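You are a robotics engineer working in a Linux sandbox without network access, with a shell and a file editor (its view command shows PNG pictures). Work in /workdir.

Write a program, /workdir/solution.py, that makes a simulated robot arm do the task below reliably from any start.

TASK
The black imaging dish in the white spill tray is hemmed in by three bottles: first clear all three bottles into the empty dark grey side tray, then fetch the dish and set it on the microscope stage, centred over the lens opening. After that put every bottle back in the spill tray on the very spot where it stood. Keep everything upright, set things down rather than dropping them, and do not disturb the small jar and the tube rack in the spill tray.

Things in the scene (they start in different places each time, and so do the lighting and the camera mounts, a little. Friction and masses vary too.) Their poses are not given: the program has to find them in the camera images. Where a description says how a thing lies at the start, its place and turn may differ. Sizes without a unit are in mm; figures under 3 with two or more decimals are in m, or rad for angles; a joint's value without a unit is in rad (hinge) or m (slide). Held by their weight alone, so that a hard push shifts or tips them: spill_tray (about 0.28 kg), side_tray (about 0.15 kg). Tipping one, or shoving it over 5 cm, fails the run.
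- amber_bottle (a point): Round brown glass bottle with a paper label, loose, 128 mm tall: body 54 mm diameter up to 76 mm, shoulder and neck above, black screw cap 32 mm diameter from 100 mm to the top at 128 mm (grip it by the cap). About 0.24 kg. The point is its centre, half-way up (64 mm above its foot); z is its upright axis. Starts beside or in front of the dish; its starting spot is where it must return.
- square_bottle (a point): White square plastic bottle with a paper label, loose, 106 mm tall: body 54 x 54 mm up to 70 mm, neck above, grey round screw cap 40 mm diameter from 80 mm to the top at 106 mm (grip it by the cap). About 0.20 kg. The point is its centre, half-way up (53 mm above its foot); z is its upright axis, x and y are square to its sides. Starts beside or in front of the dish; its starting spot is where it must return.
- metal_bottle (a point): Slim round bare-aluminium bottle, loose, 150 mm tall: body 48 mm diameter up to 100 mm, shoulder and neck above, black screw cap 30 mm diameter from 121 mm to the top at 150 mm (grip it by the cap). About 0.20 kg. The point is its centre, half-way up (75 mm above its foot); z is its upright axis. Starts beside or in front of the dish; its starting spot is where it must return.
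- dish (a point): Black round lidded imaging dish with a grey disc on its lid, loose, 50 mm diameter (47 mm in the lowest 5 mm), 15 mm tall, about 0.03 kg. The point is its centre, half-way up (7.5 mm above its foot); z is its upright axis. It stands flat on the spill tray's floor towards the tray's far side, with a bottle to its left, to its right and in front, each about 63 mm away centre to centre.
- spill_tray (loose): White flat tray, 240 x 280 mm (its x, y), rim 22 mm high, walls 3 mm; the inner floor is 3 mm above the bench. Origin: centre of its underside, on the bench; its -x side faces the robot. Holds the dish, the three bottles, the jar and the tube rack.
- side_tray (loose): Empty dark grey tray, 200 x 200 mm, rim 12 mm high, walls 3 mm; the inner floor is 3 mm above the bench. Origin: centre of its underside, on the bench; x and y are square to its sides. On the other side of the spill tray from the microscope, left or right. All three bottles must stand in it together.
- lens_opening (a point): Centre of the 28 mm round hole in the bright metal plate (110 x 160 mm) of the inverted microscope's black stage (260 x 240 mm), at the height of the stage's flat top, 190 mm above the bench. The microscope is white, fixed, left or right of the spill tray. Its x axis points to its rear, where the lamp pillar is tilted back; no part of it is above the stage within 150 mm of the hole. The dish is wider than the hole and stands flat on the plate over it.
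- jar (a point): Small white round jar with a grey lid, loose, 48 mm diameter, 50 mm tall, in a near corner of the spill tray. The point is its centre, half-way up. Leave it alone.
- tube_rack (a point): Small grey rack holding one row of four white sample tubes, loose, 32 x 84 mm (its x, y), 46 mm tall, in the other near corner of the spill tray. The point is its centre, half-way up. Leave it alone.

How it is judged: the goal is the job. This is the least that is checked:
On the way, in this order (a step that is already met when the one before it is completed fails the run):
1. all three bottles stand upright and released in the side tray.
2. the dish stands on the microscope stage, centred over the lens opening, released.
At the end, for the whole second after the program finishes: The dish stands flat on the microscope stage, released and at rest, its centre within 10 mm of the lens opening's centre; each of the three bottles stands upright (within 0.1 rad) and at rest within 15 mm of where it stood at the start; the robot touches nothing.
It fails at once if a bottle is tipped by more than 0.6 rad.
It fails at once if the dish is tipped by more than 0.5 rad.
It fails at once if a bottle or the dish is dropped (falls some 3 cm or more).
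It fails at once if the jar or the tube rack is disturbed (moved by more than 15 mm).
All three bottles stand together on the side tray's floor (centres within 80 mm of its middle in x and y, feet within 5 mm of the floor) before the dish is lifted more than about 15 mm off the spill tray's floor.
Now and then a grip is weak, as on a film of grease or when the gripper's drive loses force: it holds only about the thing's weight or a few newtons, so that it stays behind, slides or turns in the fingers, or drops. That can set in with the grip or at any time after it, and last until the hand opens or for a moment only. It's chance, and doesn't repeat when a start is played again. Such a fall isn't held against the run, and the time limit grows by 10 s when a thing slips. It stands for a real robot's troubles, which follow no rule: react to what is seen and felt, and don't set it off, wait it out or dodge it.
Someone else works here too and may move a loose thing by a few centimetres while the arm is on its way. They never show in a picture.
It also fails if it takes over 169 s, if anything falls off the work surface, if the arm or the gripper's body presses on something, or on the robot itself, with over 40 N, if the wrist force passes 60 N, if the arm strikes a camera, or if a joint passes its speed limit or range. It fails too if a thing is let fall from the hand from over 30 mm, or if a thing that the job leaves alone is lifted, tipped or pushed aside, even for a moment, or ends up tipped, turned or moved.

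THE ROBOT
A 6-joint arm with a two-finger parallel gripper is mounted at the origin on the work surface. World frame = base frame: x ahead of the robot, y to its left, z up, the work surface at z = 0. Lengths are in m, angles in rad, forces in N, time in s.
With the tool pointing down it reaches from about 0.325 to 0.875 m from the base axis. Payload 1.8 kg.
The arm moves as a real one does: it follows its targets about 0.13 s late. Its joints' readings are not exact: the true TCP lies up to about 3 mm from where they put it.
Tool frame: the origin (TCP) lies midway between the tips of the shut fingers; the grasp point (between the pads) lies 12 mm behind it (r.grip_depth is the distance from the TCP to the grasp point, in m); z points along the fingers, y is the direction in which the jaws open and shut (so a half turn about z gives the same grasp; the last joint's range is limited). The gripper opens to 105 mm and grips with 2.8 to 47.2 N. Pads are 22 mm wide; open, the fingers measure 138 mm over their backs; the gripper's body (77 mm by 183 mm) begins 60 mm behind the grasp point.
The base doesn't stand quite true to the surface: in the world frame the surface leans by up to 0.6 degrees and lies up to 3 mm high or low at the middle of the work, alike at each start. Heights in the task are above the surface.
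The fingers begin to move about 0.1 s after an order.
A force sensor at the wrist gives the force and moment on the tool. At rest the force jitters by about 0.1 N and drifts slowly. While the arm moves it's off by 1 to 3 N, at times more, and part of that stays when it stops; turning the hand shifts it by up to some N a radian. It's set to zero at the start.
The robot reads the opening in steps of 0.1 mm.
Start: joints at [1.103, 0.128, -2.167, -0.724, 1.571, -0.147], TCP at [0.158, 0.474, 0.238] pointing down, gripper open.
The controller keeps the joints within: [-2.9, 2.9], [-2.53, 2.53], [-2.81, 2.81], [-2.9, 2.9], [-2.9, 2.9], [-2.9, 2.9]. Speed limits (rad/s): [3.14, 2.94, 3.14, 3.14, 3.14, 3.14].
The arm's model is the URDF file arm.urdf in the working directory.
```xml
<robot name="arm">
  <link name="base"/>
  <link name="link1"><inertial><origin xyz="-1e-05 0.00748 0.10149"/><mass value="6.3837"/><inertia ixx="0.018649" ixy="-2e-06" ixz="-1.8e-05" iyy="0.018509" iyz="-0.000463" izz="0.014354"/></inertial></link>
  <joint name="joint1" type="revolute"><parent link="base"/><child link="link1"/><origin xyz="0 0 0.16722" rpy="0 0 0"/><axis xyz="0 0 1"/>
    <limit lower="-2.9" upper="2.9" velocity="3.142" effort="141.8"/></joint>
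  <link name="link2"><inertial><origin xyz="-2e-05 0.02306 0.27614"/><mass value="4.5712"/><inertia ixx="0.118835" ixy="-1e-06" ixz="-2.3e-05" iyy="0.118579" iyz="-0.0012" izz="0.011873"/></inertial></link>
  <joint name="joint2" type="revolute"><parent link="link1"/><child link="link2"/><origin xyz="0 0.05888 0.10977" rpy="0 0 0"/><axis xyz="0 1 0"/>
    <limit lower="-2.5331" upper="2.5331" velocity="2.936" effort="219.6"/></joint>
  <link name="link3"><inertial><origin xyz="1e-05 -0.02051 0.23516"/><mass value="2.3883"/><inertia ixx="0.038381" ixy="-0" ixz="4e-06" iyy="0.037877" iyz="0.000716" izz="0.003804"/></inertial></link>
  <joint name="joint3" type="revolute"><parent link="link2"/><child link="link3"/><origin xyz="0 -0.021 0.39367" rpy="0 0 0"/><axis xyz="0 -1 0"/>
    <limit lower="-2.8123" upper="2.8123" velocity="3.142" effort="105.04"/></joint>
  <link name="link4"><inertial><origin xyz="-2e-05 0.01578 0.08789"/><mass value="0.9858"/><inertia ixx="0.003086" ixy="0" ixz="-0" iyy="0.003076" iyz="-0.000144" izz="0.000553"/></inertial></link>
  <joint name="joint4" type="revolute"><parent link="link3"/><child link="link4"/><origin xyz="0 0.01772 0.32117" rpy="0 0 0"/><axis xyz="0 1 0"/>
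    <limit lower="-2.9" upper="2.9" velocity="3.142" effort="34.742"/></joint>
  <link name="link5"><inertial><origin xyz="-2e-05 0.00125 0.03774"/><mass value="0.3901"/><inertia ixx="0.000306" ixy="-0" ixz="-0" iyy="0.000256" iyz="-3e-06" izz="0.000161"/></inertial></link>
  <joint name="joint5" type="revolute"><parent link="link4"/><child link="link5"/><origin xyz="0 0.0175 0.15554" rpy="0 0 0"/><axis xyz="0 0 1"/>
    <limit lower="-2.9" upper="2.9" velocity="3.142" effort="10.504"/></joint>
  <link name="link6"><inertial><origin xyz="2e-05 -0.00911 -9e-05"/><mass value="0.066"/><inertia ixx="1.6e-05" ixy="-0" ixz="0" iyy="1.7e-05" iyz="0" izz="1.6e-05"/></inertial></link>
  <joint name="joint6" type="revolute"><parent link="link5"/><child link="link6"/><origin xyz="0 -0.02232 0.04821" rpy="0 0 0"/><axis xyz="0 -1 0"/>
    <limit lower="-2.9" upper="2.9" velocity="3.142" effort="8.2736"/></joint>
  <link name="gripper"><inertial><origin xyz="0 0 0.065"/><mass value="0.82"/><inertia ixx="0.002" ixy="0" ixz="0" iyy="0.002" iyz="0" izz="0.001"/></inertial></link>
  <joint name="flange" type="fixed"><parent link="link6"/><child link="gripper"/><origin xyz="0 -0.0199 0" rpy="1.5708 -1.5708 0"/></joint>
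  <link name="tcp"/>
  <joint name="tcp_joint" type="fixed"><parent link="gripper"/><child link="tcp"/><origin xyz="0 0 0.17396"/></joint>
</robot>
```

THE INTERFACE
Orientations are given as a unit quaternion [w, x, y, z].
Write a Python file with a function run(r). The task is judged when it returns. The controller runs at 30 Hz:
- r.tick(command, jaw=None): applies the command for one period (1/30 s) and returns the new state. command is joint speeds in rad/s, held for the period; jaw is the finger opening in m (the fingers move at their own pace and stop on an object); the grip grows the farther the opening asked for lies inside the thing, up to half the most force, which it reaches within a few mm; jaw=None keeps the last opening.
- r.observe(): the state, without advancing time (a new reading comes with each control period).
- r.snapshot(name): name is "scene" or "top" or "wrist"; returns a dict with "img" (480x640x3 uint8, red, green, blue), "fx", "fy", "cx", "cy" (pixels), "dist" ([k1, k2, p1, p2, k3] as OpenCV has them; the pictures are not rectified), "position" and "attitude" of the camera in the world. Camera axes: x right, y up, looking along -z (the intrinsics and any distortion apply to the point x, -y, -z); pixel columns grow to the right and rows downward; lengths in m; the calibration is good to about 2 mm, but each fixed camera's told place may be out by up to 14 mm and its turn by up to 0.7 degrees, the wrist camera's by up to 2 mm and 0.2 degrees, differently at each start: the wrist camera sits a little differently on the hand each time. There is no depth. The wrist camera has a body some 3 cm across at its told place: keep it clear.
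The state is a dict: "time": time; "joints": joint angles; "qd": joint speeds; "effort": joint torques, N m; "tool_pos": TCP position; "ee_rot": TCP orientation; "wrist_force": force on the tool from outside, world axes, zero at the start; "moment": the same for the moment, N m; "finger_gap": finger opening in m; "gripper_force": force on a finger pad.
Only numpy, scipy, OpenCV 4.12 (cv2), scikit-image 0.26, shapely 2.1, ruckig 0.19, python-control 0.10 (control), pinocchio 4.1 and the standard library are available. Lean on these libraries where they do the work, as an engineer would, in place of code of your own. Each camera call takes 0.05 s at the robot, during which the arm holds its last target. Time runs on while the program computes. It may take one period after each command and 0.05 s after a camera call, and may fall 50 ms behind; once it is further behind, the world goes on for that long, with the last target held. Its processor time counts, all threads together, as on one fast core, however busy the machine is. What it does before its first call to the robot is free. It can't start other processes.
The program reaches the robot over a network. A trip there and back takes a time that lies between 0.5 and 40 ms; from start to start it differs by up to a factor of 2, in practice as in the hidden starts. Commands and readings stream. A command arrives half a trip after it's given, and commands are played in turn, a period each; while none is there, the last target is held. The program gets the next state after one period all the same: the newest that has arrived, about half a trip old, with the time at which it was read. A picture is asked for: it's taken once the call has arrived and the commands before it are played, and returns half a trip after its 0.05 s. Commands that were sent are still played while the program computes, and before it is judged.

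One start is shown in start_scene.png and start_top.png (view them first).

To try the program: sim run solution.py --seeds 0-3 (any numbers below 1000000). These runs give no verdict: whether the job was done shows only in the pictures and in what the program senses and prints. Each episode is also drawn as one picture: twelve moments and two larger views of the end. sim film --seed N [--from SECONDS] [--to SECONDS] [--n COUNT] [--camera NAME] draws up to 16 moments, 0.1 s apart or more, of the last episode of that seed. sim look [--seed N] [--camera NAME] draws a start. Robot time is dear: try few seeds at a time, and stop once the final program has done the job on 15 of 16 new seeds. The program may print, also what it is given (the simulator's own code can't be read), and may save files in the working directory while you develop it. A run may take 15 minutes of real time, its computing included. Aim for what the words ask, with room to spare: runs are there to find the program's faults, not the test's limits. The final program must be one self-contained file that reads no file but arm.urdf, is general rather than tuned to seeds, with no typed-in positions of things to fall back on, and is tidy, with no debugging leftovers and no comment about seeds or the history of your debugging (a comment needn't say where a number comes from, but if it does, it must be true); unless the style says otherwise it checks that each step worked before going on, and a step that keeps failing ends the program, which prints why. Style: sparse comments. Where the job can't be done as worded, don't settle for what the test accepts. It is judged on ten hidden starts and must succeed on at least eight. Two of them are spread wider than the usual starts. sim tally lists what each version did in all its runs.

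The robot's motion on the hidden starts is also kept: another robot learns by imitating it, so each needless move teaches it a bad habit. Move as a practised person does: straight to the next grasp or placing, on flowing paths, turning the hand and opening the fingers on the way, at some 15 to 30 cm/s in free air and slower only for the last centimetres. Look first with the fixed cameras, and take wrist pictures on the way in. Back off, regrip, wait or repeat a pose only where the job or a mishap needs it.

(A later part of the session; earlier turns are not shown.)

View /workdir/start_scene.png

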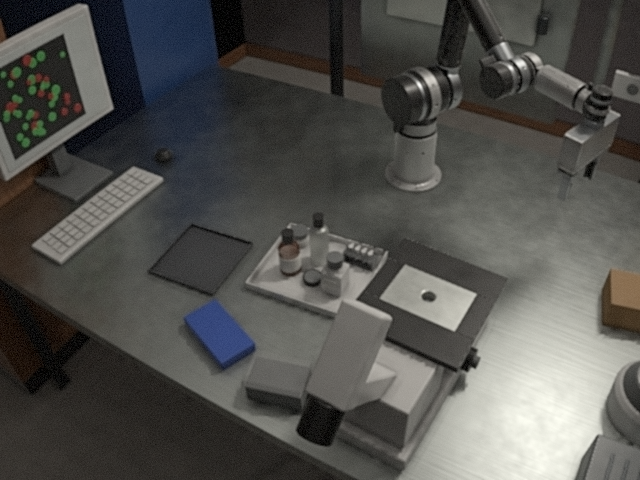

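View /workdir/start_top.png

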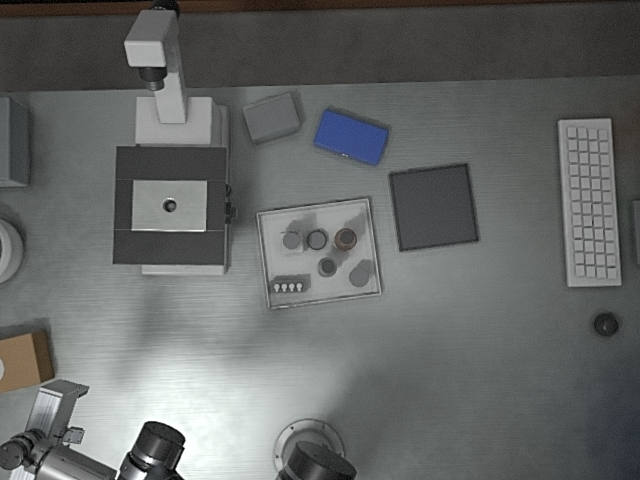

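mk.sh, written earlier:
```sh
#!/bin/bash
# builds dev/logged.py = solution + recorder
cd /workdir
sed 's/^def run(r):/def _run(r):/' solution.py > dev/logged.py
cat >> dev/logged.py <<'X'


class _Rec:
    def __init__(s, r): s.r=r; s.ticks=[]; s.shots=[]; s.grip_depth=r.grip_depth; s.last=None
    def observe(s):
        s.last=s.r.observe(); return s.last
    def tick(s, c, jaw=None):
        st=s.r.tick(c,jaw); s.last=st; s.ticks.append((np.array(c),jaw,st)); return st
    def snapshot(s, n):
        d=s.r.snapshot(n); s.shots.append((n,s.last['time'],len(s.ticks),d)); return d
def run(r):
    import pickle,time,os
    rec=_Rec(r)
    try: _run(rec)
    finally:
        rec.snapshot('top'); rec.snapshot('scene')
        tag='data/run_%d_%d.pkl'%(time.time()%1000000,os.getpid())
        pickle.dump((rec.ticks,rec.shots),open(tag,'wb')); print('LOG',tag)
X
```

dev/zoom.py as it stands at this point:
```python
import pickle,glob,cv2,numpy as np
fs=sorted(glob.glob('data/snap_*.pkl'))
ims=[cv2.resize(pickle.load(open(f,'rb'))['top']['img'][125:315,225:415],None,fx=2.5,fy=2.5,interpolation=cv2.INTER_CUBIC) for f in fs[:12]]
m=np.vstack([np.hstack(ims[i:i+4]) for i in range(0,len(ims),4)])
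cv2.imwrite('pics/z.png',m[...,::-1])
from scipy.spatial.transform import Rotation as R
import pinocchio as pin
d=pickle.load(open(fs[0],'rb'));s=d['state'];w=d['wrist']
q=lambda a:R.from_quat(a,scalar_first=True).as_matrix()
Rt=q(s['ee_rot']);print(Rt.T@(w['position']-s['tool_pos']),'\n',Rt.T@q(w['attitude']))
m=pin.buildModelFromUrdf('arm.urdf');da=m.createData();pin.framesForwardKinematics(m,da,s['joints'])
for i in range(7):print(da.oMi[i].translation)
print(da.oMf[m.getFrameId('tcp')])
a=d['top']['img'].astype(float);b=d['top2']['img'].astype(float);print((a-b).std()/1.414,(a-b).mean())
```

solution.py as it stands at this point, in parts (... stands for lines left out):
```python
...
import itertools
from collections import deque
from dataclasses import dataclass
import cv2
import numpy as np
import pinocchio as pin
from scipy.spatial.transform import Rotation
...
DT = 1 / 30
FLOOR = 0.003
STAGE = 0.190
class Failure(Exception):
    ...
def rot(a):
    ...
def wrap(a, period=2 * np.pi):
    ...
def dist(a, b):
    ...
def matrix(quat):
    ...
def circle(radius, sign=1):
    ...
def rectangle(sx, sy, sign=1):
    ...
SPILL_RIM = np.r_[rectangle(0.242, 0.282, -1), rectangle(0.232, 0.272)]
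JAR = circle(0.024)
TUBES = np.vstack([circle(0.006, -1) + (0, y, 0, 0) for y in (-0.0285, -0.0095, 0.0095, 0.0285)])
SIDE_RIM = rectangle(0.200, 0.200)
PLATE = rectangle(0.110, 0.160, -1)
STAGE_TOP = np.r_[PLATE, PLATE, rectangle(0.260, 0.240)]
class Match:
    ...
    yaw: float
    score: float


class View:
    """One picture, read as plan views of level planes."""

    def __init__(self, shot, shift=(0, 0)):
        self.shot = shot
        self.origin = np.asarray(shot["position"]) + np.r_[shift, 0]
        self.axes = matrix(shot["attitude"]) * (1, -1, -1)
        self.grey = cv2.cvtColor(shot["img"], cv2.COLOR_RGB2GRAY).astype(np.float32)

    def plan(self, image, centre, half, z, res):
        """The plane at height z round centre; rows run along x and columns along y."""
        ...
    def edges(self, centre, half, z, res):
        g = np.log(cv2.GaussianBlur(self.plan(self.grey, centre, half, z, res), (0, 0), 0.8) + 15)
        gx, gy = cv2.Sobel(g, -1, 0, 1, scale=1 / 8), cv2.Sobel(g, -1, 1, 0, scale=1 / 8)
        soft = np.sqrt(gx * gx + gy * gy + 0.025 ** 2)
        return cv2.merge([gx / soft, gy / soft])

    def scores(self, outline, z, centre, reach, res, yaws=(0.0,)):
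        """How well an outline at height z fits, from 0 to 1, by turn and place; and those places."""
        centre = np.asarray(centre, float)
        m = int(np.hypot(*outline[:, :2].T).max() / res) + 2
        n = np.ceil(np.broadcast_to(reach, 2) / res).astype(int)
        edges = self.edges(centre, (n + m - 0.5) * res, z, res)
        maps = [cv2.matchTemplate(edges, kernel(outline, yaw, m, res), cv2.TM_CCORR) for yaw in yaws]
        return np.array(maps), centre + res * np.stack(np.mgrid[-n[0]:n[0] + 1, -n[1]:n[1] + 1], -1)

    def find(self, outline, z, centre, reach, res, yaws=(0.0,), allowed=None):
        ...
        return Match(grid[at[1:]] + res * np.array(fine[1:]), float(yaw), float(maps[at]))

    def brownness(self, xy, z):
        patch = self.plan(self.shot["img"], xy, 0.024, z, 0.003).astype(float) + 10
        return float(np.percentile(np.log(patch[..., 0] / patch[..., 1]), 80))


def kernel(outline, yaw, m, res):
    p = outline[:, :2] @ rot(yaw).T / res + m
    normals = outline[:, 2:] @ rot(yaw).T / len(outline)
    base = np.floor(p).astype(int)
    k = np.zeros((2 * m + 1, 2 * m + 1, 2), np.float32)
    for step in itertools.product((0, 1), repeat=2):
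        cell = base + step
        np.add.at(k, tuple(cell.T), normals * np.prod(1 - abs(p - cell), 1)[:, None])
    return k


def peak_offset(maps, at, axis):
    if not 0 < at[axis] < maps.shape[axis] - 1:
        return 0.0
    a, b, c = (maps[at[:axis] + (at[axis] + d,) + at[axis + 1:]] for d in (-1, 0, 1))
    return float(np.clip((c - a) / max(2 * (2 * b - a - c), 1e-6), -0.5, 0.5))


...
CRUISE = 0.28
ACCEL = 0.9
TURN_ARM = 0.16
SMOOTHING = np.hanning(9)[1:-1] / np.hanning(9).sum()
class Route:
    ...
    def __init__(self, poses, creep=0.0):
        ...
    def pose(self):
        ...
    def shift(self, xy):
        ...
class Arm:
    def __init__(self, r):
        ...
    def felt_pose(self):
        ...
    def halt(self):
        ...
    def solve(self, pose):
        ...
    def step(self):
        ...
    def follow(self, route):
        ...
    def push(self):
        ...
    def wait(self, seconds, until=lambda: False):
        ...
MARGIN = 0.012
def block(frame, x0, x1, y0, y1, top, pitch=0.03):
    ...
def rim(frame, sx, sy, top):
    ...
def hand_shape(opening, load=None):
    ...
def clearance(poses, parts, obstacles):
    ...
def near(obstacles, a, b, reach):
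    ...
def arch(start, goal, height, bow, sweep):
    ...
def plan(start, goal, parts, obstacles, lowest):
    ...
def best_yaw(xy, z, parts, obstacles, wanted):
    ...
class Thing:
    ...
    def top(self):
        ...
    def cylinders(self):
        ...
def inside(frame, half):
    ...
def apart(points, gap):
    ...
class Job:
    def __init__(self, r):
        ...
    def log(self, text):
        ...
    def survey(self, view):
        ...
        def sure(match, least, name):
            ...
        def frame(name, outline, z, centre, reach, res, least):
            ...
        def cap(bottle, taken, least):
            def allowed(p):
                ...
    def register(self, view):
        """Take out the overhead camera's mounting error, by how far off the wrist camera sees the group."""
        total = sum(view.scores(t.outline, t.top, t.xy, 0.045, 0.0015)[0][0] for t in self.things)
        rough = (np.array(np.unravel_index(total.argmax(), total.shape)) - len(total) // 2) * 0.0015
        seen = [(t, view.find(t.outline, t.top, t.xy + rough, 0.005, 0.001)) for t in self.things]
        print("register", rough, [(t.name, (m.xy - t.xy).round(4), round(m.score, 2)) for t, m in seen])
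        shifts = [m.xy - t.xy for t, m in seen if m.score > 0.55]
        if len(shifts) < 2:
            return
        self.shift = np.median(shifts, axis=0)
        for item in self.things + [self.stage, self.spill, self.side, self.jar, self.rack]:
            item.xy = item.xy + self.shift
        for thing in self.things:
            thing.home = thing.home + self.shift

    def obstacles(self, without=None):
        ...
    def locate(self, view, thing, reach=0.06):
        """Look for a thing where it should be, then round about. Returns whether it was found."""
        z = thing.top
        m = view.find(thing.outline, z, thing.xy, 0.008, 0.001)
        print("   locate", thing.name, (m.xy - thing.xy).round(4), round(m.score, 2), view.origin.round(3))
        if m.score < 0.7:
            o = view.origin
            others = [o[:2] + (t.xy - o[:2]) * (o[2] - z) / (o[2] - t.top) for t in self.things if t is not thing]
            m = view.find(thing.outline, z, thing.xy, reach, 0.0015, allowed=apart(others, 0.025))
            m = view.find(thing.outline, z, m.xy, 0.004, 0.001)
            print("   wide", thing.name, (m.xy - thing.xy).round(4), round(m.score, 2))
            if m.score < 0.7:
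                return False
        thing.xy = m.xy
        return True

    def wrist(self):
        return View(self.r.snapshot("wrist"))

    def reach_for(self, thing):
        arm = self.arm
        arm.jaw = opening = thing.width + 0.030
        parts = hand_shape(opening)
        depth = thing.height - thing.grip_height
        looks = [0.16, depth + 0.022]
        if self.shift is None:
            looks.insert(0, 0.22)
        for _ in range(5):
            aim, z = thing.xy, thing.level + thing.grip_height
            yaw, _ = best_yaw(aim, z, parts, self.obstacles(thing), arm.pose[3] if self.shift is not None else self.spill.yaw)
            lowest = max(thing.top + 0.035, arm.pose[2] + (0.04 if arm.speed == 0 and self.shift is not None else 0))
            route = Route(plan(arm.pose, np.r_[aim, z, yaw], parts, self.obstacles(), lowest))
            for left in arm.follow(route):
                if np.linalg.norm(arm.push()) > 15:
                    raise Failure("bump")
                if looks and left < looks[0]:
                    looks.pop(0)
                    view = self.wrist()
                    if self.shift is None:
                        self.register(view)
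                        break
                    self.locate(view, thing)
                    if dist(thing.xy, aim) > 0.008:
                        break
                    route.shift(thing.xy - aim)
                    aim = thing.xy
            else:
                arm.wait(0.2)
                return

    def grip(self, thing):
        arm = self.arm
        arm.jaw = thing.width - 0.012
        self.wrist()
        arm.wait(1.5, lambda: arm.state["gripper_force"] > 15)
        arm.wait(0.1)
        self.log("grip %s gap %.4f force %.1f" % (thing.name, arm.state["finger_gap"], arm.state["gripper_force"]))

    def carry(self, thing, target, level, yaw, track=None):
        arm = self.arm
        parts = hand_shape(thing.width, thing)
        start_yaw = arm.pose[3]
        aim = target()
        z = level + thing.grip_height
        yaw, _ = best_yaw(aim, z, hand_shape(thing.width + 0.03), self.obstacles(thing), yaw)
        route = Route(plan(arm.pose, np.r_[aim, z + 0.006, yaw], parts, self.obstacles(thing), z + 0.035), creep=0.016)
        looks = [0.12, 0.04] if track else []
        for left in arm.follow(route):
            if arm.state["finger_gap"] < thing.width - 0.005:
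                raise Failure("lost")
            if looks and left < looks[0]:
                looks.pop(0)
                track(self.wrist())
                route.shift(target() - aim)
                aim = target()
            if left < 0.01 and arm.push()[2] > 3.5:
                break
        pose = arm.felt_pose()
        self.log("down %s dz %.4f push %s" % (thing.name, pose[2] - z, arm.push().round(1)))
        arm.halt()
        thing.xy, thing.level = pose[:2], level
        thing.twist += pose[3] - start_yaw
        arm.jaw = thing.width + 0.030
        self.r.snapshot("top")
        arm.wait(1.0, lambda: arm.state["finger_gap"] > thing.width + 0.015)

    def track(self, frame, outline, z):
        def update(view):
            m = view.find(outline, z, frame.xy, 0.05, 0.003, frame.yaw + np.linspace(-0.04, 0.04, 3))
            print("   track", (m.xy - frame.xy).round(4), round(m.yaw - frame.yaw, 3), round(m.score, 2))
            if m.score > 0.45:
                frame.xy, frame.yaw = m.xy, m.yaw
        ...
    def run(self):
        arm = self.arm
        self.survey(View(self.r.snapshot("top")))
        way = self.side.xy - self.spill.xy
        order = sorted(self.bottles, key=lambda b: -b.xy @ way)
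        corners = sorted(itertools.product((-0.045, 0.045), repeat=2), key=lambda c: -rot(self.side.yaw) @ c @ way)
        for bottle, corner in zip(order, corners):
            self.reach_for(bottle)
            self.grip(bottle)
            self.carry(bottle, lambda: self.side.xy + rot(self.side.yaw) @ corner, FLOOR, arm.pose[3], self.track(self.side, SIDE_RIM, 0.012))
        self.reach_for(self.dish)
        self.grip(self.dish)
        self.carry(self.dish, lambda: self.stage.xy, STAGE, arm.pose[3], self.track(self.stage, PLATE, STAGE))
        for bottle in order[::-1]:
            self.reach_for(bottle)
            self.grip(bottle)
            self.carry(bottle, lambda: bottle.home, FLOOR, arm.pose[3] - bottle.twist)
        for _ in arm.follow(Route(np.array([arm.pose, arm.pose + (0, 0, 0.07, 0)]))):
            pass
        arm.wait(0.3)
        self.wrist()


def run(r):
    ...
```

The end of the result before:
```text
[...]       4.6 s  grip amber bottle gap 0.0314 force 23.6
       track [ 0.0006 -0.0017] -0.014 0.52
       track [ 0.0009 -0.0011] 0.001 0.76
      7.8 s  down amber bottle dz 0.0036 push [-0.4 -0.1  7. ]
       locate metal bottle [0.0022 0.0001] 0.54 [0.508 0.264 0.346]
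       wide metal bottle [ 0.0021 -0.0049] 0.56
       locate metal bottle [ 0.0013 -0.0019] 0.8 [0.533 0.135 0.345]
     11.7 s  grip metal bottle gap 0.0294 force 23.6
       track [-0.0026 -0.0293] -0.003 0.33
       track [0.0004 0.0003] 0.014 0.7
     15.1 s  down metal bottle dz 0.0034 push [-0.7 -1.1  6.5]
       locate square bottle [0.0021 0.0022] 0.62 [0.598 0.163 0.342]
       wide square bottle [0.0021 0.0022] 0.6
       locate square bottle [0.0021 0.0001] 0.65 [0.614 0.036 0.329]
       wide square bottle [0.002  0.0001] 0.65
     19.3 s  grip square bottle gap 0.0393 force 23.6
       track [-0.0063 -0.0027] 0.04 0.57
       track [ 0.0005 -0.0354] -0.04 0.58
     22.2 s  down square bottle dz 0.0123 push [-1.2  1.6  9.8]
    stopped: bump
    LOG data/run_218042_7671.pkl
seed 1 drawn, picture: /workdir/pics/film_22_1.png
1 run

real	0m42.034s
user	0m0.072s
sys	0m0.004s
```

```bash
cd /workdir; cat > dev/show.py <<'E'
import sys,pickle,cv2,numpy as np
ticks,shots=pickle.load(open(sys.argv[1],'rb'))
names=sys.argv[2].split(',') if len(sys.argv)>2 else ['wrist']
t0,t1=(float(sys.argv[3]),float(sys.argv[4])) if len(sys.argv)>3 else (0,1e9)
ims=[]
for n,t,k,d in shots:
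    if n in names and t0<=t<=t1:
        im=d['img'].copy();cv2.putText(im,'%.1f'%t,(5,25),0,0.8,(255,255,0),2);ims.append(im[:420])
ims=ims[:12]
while len(ims)%3: ims.append(0*ims[0])
cv2.imwrite('pics/z.png',np.vstack([np.hstack(ims[i:i+3]) for i in range(0,len(ims),3)])[...,::-1])
E
cat > dev/plot.py <<'E'
import sys,pickle,cv2,numpy as np,pinocchio as pin
ticks,shots=pickle.load(open(sys.argv[1],'rb'))
t0,t1=(float(sys.argv[2]),float(sys.argv[3])) if len(sys.argv)>3 else (0,1e9)
m=pin.buildModelFromUrdf('arm.urdf');da=m.createData();q=ticks[0][2]['joints'].copy();C=[]
for c,j,s in ticks:
    q+=c/30;pin.framesForwardKinematics(m,da,q);C.append(da.oMf[m.getFrameId('tcp')].translation.copy())
C=np.array(C);g=lambda k:np.array([s[k] for _,_,s in ticks]);T=g('time');P=g('tool_pos');F=g('wrist_force');M=g('moment')
k=(T>=t0)&(T<=t1)
V=np.r_[0,np.linalg.norm(np.diff(P,axis=0),axis=1)/np.maximum(np.diff(T),1e-3)]
rows=[('z cmd/act',np.c_[C[:,2],P[:,2]]),('speed',V[:,None]),('force xyz',F),('moment',M),('gap',g('finger_gap')[:,None]),('grip',g('gripper_force')[:,None])]
W,H=1800,200;im=np.full((H*len(rows),W,3),255,np.uint8);a,b=T[k][0],T[k][-1];X=lambda t:((t-a)/(b-a)*(W-70)+60)
for i,(n,Y) in enumerate(rows):
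    Y=Y[k];lo,hi=Y.min(),Y.max()+1e-9
    if n=='force xyz': lo,hi=max(lo,-10),min(hi,12)
    for t in np.arange(np.ceil(a),b): 
        cv2.line(im,(int(X(t)),i*H),(int(X(t)),i*H+H),(230,230,230));cv2.putText(im,'%d'%t,(int(X(t)),i*H+H-2),0,0.35,(0,0,0))
    for y in np.linspace(lo,hi,5):
        yy=int(i*H+H-15-(y-lo)/(hi-lo)*(H-30));cv2.line(im,(60,yy),(W,yy),(230,230,230));cv2.putText(im,'%.3f'%y,(0,yy),0,0.4,(0,0,0))
    for c,col in zip(Y.T,[(0,0,255),(0,150,0),(255,0,0)]):
        cv2.polylines(im,[np.c_[X(T[k]),i*H+H-15-(np.clip(c,lo,hi)-lo)/(hi-lo)*(H-30)].astype(np.int32)],False,col,1,cv2.LINE_AA)
    cv2.putText(im,n,(70,i*H+15),0,0.5,(0,0,0))
for n,t,_,_ in shots:
    if a<=t<=b: cv2.circle(im,(int(X(t)),H+5),3,(0,0,0),-1)
cv2.imwrite('pics/p.png',im)
if len(sys.argv)>4:
    for i in np.where(k)[0]: print('%.3f'%T[i],C[i].round(4),P[i].round(4),F[i].round(1),'%.4f %.1f'%(ticks[i][2]['finger_gap'],ticks[i][2]['gripper_force']))
E
f=data/run_218042_7671.pkl; python dev/show.py $f wrist 7 25; python dev/plot.py $f 7 8.3 1; python dev/plot.py $f
```

View /workdir/pics/z.png

View /workdir/pics/p.png

```text
7.025 [0.3886 0.4872 0.1243] [0.3901 0.4847 0.1318] [-3.8  0.2 -2.1] 0.0314 23.6
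7.058 [0.3885 0.4872 0.1229] [0.3895 0.4858 0.1305] [-3.5  0.  -2.7] 0.0314 23.6
7.092 [0.3885 0.4872 0.1215] [0.3892 0.4867 0.1291] [-3.8  0.3 -2.4] 0.0314 23.6
7.125 [0.3885 0.4872 0.1203] [0.3892 0.4873 0.1277] [-3.9  0.5 -1.8] 0.0314 23.6
7.158 [0.3885 0.4872 0.1192] [0.3893 0.4878 0.1264] [-3.9  0.7 -2.8] 0.0314 23.6
7.192 [0.3885 0.4872 0.1182] [0.3895 0.4881 0.1251] [-3.9  0.3 -2.6] 0.0314 23.6
7.225 [0.3885 0.4872 0.1172] [0.3898 0.4884 0.124 ] [-3.4 -0.4 -2.8] 0.0314 23.6
7.258 [0.3885 0.4872 0.1163] [0.3901 0.4887 0.1229] [-3.6 -0.2 -2.6] 0.0314 23.6
7.292 [0.3885 0.4872 0.1155] [0.3903 0.4889 0.122 ] [-3.5 -0.5 -2.5] 0.0314 23.6
7.325 [0.3885 0.4872 0.1148] [0.3906 0.4891 0.1212] [-3.7 -0.2 -2.2] 0.0314 23.6
7.358 [0.3885 0.4872 0.1141] [0.3908 0.4893 0.1205] [-4.  -0.2 -2. ] 0.0314 23.6
7.392 [0.3885 0.4872 0.1135] [0.391  0.4895 0.1198] [-3.6 -0.4 -2.4] 0.0314 23.6
7.425 [0.3885 0.4872 0.1128] [0.3911 0.4897 0.1193] [-3.5  0.1 -2.1] 0.0314 23.6
7.458 [0.3885 0.4872 0.1123] [0.3911 0.4897 0.1185] [-3.3  0.1 -1.8] 0.0314 23.6
7.492 [0.3885 0.4872 0.1117] [0.3908 0.4894 0.1175] [-3.5  0.1 -2. ] 0.0314 23.6
7.525 [0.3885 0.4872 0.1112] [0.3905 0.4891 0.1165] [-3.9 -0.1 -2.5] 0.0314 23.6
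7.558 [0.3885 0.4872 0.1106] [0.3902 0.4888 0.1155] [-3.6 -0.2 -2.5] 0.0314 23.6
7.592 [0.3885 0.4872 0.1101] [0.39   0.4886 0.1147] [-3.6 -0.  -2.6] 0.0314 23.6
7.625 [0.3885 0.4872 0.1096] [0.3898 0.4884 0.114 ] [-3.4  0.2 -2.7] 0.0314 23.6
7.658 [0.3885 0.4872 0.109 ] [0.3897 0.4883 0.1133] [-3.7 -0.3 -2.2] 0.0314 23.6
7.692 [0.3885 0.4872 0.1085] [0.3896 0.4882 0.1126] [-3.3 -0.2 -2.5] 0.0314 23.6
7.725 [0.3885 0.4872 0.108 ] [0.3896 0.4882 0.112 ] [-3.  -0.  -2.2] 0.0314 23.6
7.758 [0.3885 0.4872 0.1074] [0.3895 0.4881 0.1114] [-3.1 -0.4 -1.8] 0.0314 23.6
7.792 [0.3885 0.4872 0.1069] [0.3894 0.488  0.1108] [-3.4 -0.2 -1.9] 0.0314 23.6
7.825 [0.3885 0.4872 0.1064] [0.3897 0.4882 0.1106] [-3.9 -0.2  4.5] 0.0314 23.6
7.942 [0.3897 0.4882 0.1106] [0.3906 0.4891 0.1106] [-4.7 -2.  11.4] 0.0314 23.6
7.975 [0.3897 0.4882 0.1106] [0.3907 0.4893 0.1106] [-4.6 -2.  12.3] 0.0314 23.6
8.008 [0.3897 0.4882 0.1106] [0.3908 0.4893 0.1106] [-4.8 -2.1 12.7] 0.0314 23.6
8.042 [0.3897 0.4882 0.1106] [0.3908 0.4893 0.1106] [-4.9 -2.4 12.9] 0.0314 23.6
8.075 [0.3897 0.4882 0.1106] [0.3904 0.489  0.11  ] [-4.2 -0.2 -0.7] 0.0336 0.0
8.108 [0.3897 0.4882 0.1106] [0.3903 0.4889 0.1098] [-2.9  0.4  1.4] 0.0379 0.0
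8.142 [0.3897 0.4882 0.1106] [0.3898 0.4884 0.1092] [-3.2  0.1 -0.1] 0.0432 0.0
8.175 [0.3897 0.4882 0.1106] [0.3895 0.4881 0.1087] [-3.1  0.4  0.7] 0.0491 0.0
8.208 [0.3897 0.4882 0.1107] [0.3892 0.4878 0.1083] [-3.5  0.5 -0.6] 0.0549 0.0
8.242 [0.3897 0.4882 0.1109] [0.389  0.4876 0.108 ] [-3.5  0.4  0. ] 0.0585 0.0
8.275 [0.3897 0.4882 0.1114] [0.3888 0.4874 0.1078] [-3.8  0.1 -0.1] 0.0602 0.0
```

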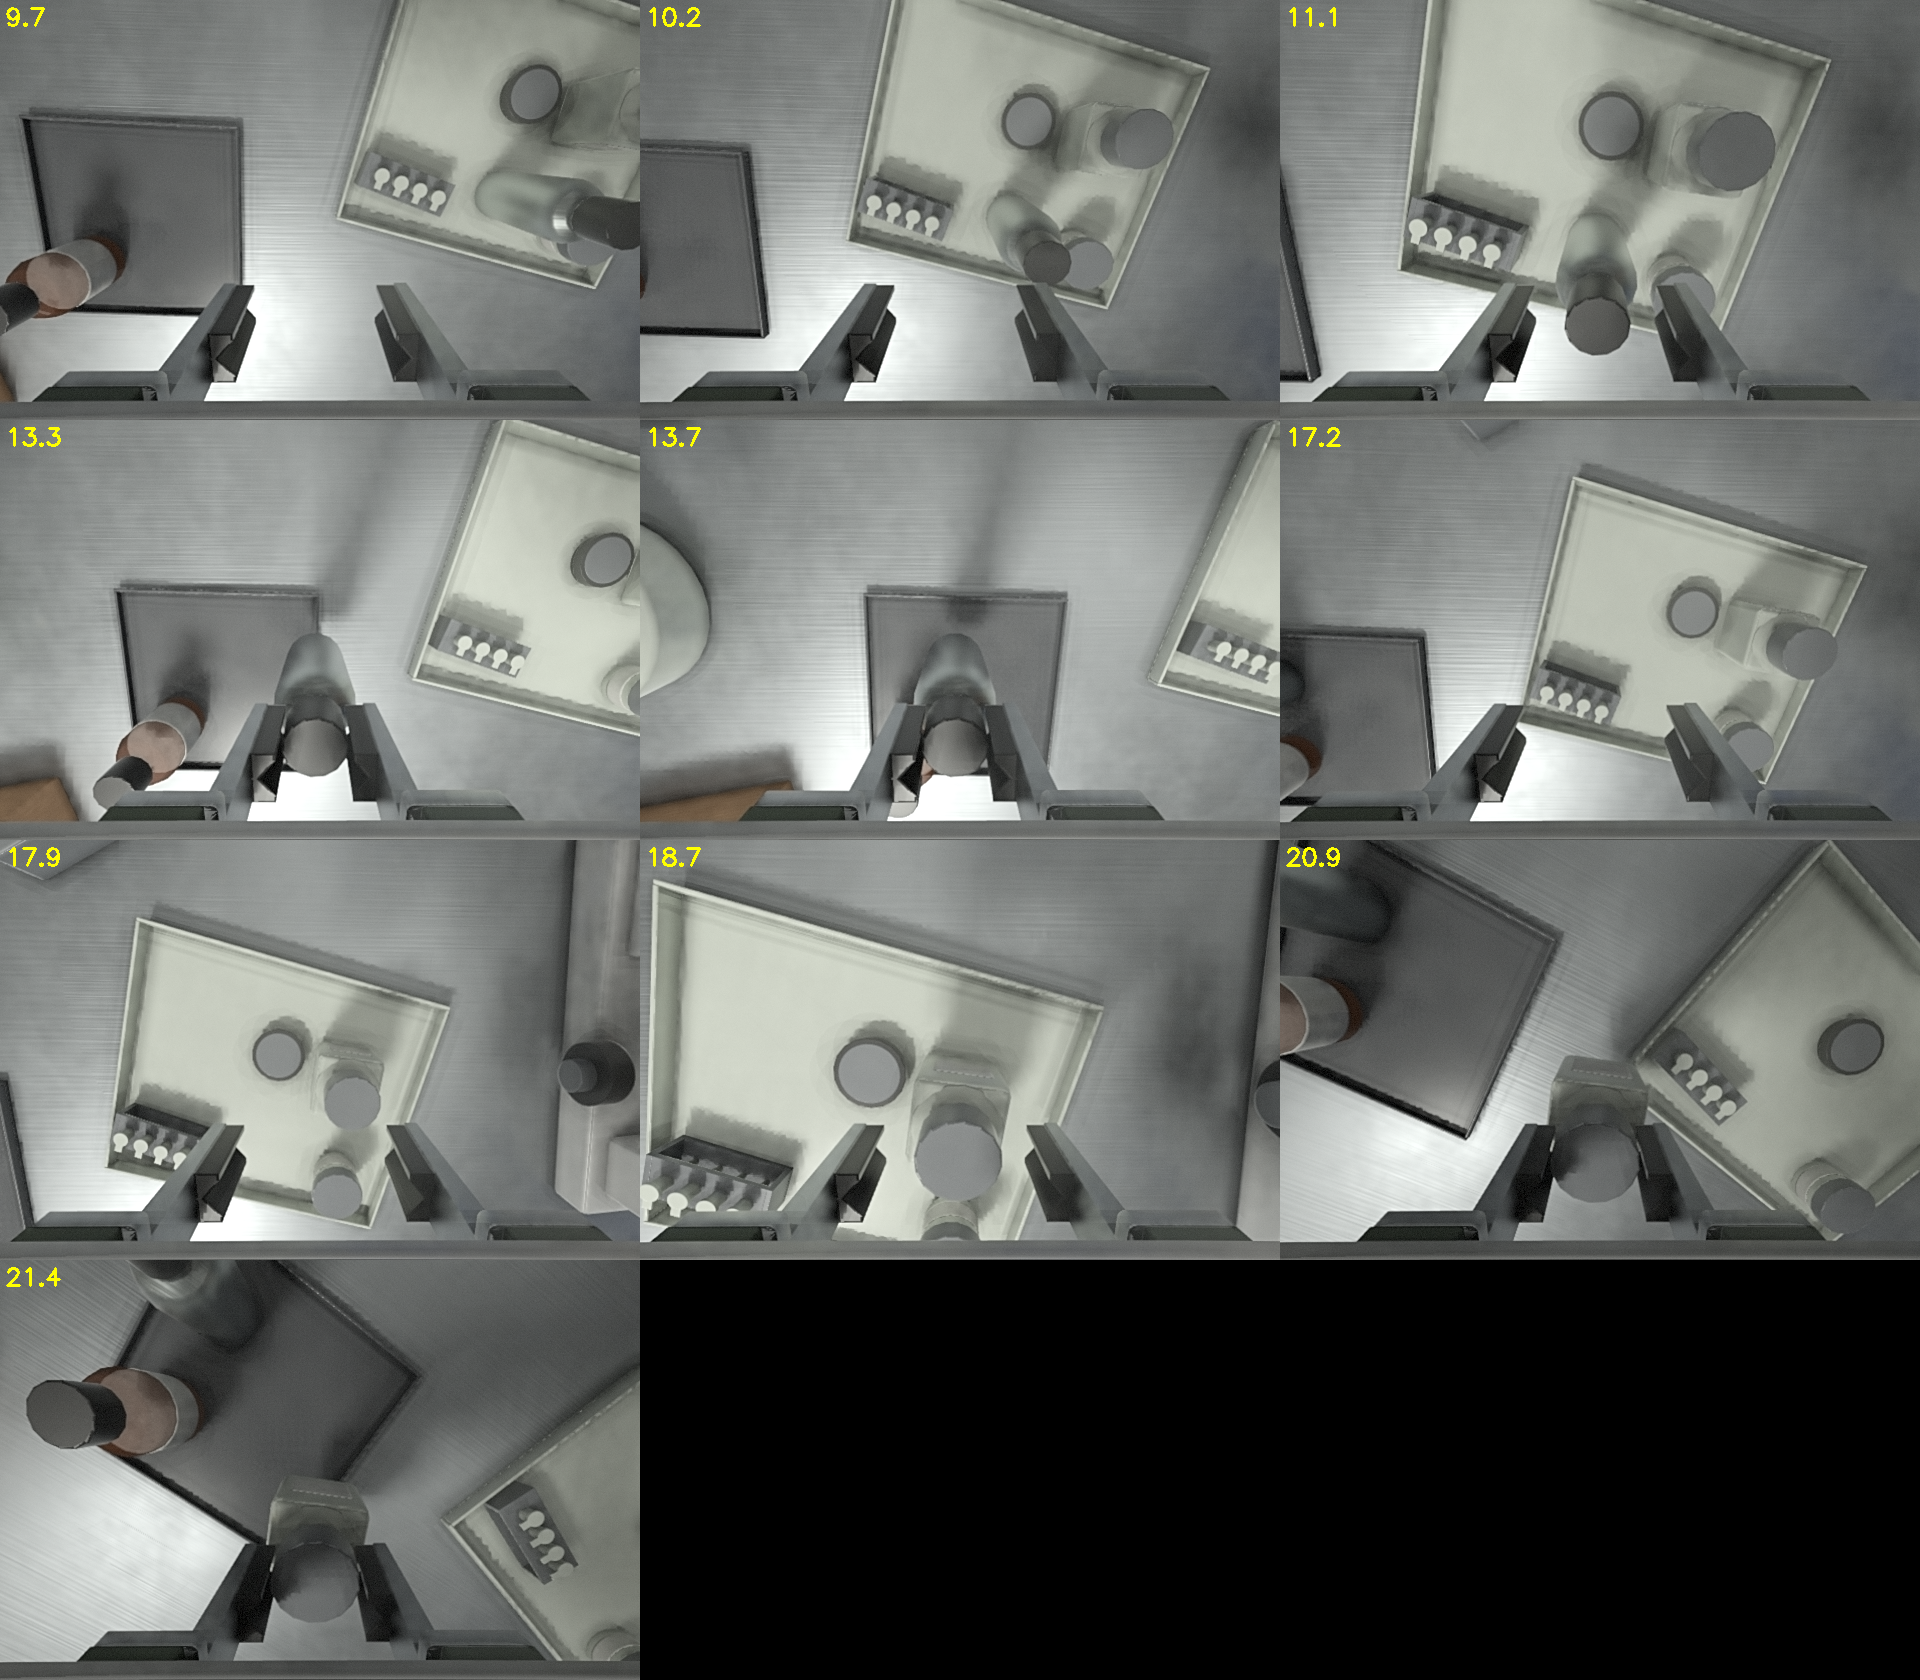

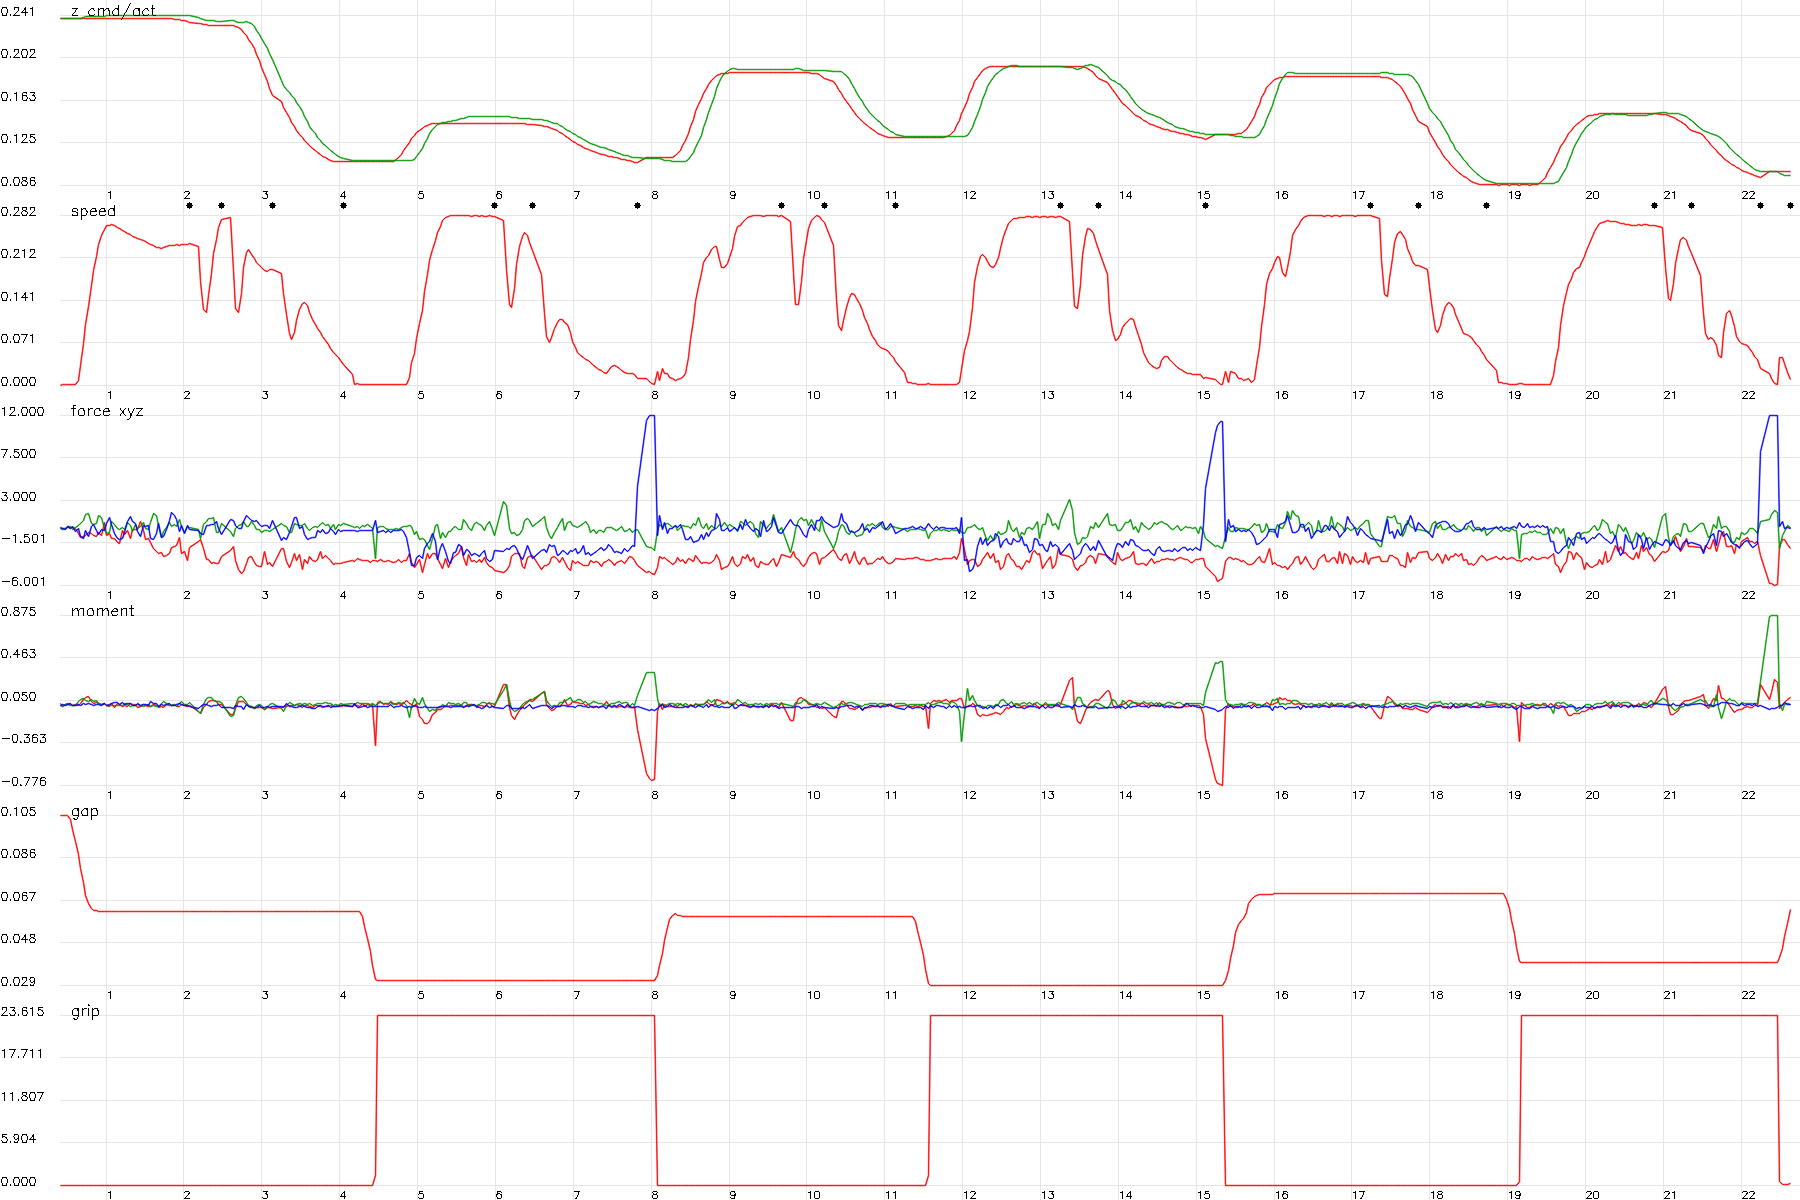

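```bash
cd /workdir; python - <<'E'
s=open('solution.py').read()
s=s.replace('''    def __init__(self, shot, shift=(0, 0)):
        self.shot = shot
''','''    def __init__(self, shot, shift=(0, 0), signed=True):
        self.shot = shot
        self.signed = signed
''')
s=s.replace('''        return cv2.merge([gx / soft, gy / soft])
''','''        return self.feature(gx / soft, gy / soft)

    def feature(self, x, y):
        """Edge directions; unsigned ones have their angle doubled, so that either side may be brighter."""
        return np.stack([x, y] if self.signed else [x * x - y * y, 2 * x * y], -1)
''')
s=s.replace("kernel(outline, yaw, m, res), cv2.TM_CCORR)","self.kernel(outline, yaw, m, res), cv2.TM_CCORR)")
old=s[s.index("\ndef kernel("):s.index("def peak_offset")]
s=s.replace(old,'''    def kernel(self, outline, yaw, m, res):
        p = outline[:, :2] @ rot(yaw).T / res + m
        weights = self.feature(*(rot(yaw) @ outline[:, 2:].T)) / len(outline)
        k = np.zeros((2 * m + 1, 2 * m + 1, 2), np.float32)
        for step in itertools.product((0, 1), repeat=2):
            cell = np.floor(p).astype(int) + step
            np.add.at(k, tuple(cell.T), weights * np.prod(1 - abs(p - cell), 1)[:, None])
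        return k


''')
s=s.replace('View(self.r.snapshot("wrist"))','View(self.r.snapshot("wrist"), signed=False)')
s=s.replace("if m.score < 0.7:\n            o =","if m.score < 0.45:\n            o =").replace("            if m.score < 0.7:\n                return False","            if m.score < 0.55:\n                return False").replace("m.score > 0.55]","m.score > 0.45]")
s=s.replace("FLOOR, arm.pose[3], self.track(self.side, SIDE_RIM, 0.012))","FLOOR, arm.pose[3], lambda v: None)")
s=s.replace('''        arm.jaw = thing.width - 0.012
        self.wrist()
''','''        arm.jaw = thing.width - 0.012
        arm.step()
        self.wrist()
        self.r.snapshot("top")
''')
s=s.replace("if m.score > 0.45:\n                frame.xy","if m.score > 0.5:\n                frame.xy")
s=s.replace("looks = [0.12, 0.04] if track else []","looks = [0.12, 0.04] if track else [0.04]\n        track = track or (lambda v: None)")
s=s.replace('''            if np.linalg.norm(arm.push()) > 15:''','''            if arm.push()[2] > 8:''')
open('solution.py','w').write(s)
E
dev/mk.sh; time sim run dev/logged.py --seeds 1-2
```

```text
seed 1: stopped at 11.47 s: the force at the wrist passed 60 N (11.47 s, 0.32 s of it while the program computed)
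  peaks (forces smoothed over 0.04 s; joint_speed as a share of its limit): {'wrist_N': 60.6, 'joint_speed': 0.19}
  printed:
    [0.37, 0.89] 0.93 [-0.069  0.087] [-0.071 -0.087]
    register [ 0.006 -0.015] [('amber bottle', array([ 0.0046, -0.0149]), 0.8), ('square bottle', array([ 0.0053, -0.0128]), 0.36), ('metal bottle', array([ 0.0065, -0.0142]), 0.63), ('dish', array([ 0.0058, -0.0141]), 0.58)]
       locate amber bottle [-0.0007 -0.0013] 0.68 [0.554 0.216 0.39 ]
       locate amber bottle [-0.0001 -0.0015] 0.77 [0.639 0.139 0.349]
      4.5 s  grip amber bottle gap 0.0314 force 23.6
      7.8 s  down amber bottle dz 0.0037 push [-0.4 -0.4  6.5]
       locate metal bottle [ 0.0012 -0.0047] 0.36 [0.508 0.265 0.346]
       wide metal bottle [-0.0216  0.0201] 0.35
       locate metal bottle [ 0.0002 -0.0012] 0.45 [0.535 0.129 0.345]
       wide metal bottle [-0.0003 -0.0287] 0.6
    stopped: bump
    LOG data/run_218132_9402.pkl
seed 2: ran (61.82 s, 0.44 s of it while the program computed)
  peaks (forces smoothed over 0.04 s; joint_speed as a share of its limit): {'wrist_N': 17.47, 'joint_speed': 0.26}; upsets: ['side_tray was moved 19 mm at 6.6 s']
  printed:
    [0.42, 0.91] 0.88 [-0.08   0.085] [-0.072 -0.088]
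    register [-0.0135 -0.0015] [('amber bottle', array([-0.0151, -0.0029]), 0.38), ('square bottle', array([-0.0107,  0.0003]), 0.54), ('metal bottle', array([-0.0135, -0.0031]), 0.9), ('dish', array([-0.0144, -0.0017]), 0.85)]
       locate square bottle [0.0032 0.0011] 0.78 [0.559 0.008 0.381]
       locate square bottle [ 0.0008 -0.0007] 0.53 [ 0.614 -0.091  0.327]
      5.1 s  grip square bottle gap 0.0393 force 23.6
      8.4 s  down square bottle dz 0.0071 push [1.3 0.1 3.7]
       locate metal bottle [-0.0002  0.0027] 0.4 [ 0.525 -0.195  0.347]
       wide metal bottle [-0.0014 -0.0261] 0.51
       locate metal bottle [-0.0005  0.0005] 0.29 [ 0.557 -0.069  0.348]
       wide metal bottle [ 0.0208 -0.0369] 0.43
     12.7 s  grip metal bottle gap 0.0294 force 23.6
     16.9 s  down metal bottle dz -0.0022 push [-1.7  0.7  5.6]
       locate amber bottle [-0.0021  0.0013] 0.82 [ 0.629 -0.129  0.335]
       locate amber bottle [ 0.0003 -0.003 ] 0.74 [0.666 0.003 0.334]
     21.5 s  grip amber bottle gap 0.0314 force 23.5
     25.5 s  down amber bottle dz -0.0014 push [-1.3  0.6  5.3]
       locate dish [-0.0007  0.0028] 0.86 [ 0.582 -0.139  0.317]
       locate dish [ 0.0006 -0.0028] 0.9 [ 0.628 -0.04   0.229]
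     29.7 s  grip dish gap 0.0493 force 23.6
       track [-0.0055 -0.0476] 0.04 0.22
       track [-0.0033 -0.0087] 0.04 0.6
     33.6 s  down dish dz 0.0038 push [-1.7 -1.1  6.4]
       locate amber bottle [0.0028 0.0008] 0.58 [ 0.457 -0.288  0.39 ]
       locate amber bottle [-0.0016 -0.0036] 0.72 [ 0.445 -0.415  0.34 ]
     39.0 s  grip amber bottle gap 0.0314 force 23.5
     42.6 s  down amber bottle dz 0.0038 push [-0.3 -0.   5.7]
       locate metal bottle [0.0012 0.0012] 0.79 [ 0.565 -0.369  0.35 ]
       locate metal bottle [ 0.0066 -0.0054] 0.54 [ 0.53  -0.495  0.346]
     47.4 s  grip metal bottle gap 0.0292 force 23.6
     50.9 s  down metal bottle dz 0.0046 push [-0.1 -0.2  6.3]
       locate square bottle [ 0.008 -0.004] 0.18 [ 0.471 -0.377  0.334]
       wide square bottle [ 0.0122 -0.0063] 0.59
       locate square bottle [-0.0001 -0.0003] 0.89 [ 0.442 -0.517  0.321]
     55.2 s  grip square bottle gap 0.0393 force 23.6
     58.6 s  down square bottle dz 0.0036 push [-0.8  1.6  4.4]
    LOG data/run_218240_9403.pkl
seed 1 drawn, picture: /workdir/pics/film_24_1.png
seed 2 drawn, picture: /workdir/pics/film_24_2.png
2 run

real	2m14.206s
user	0m0.051s
sys	0m0.022s
```

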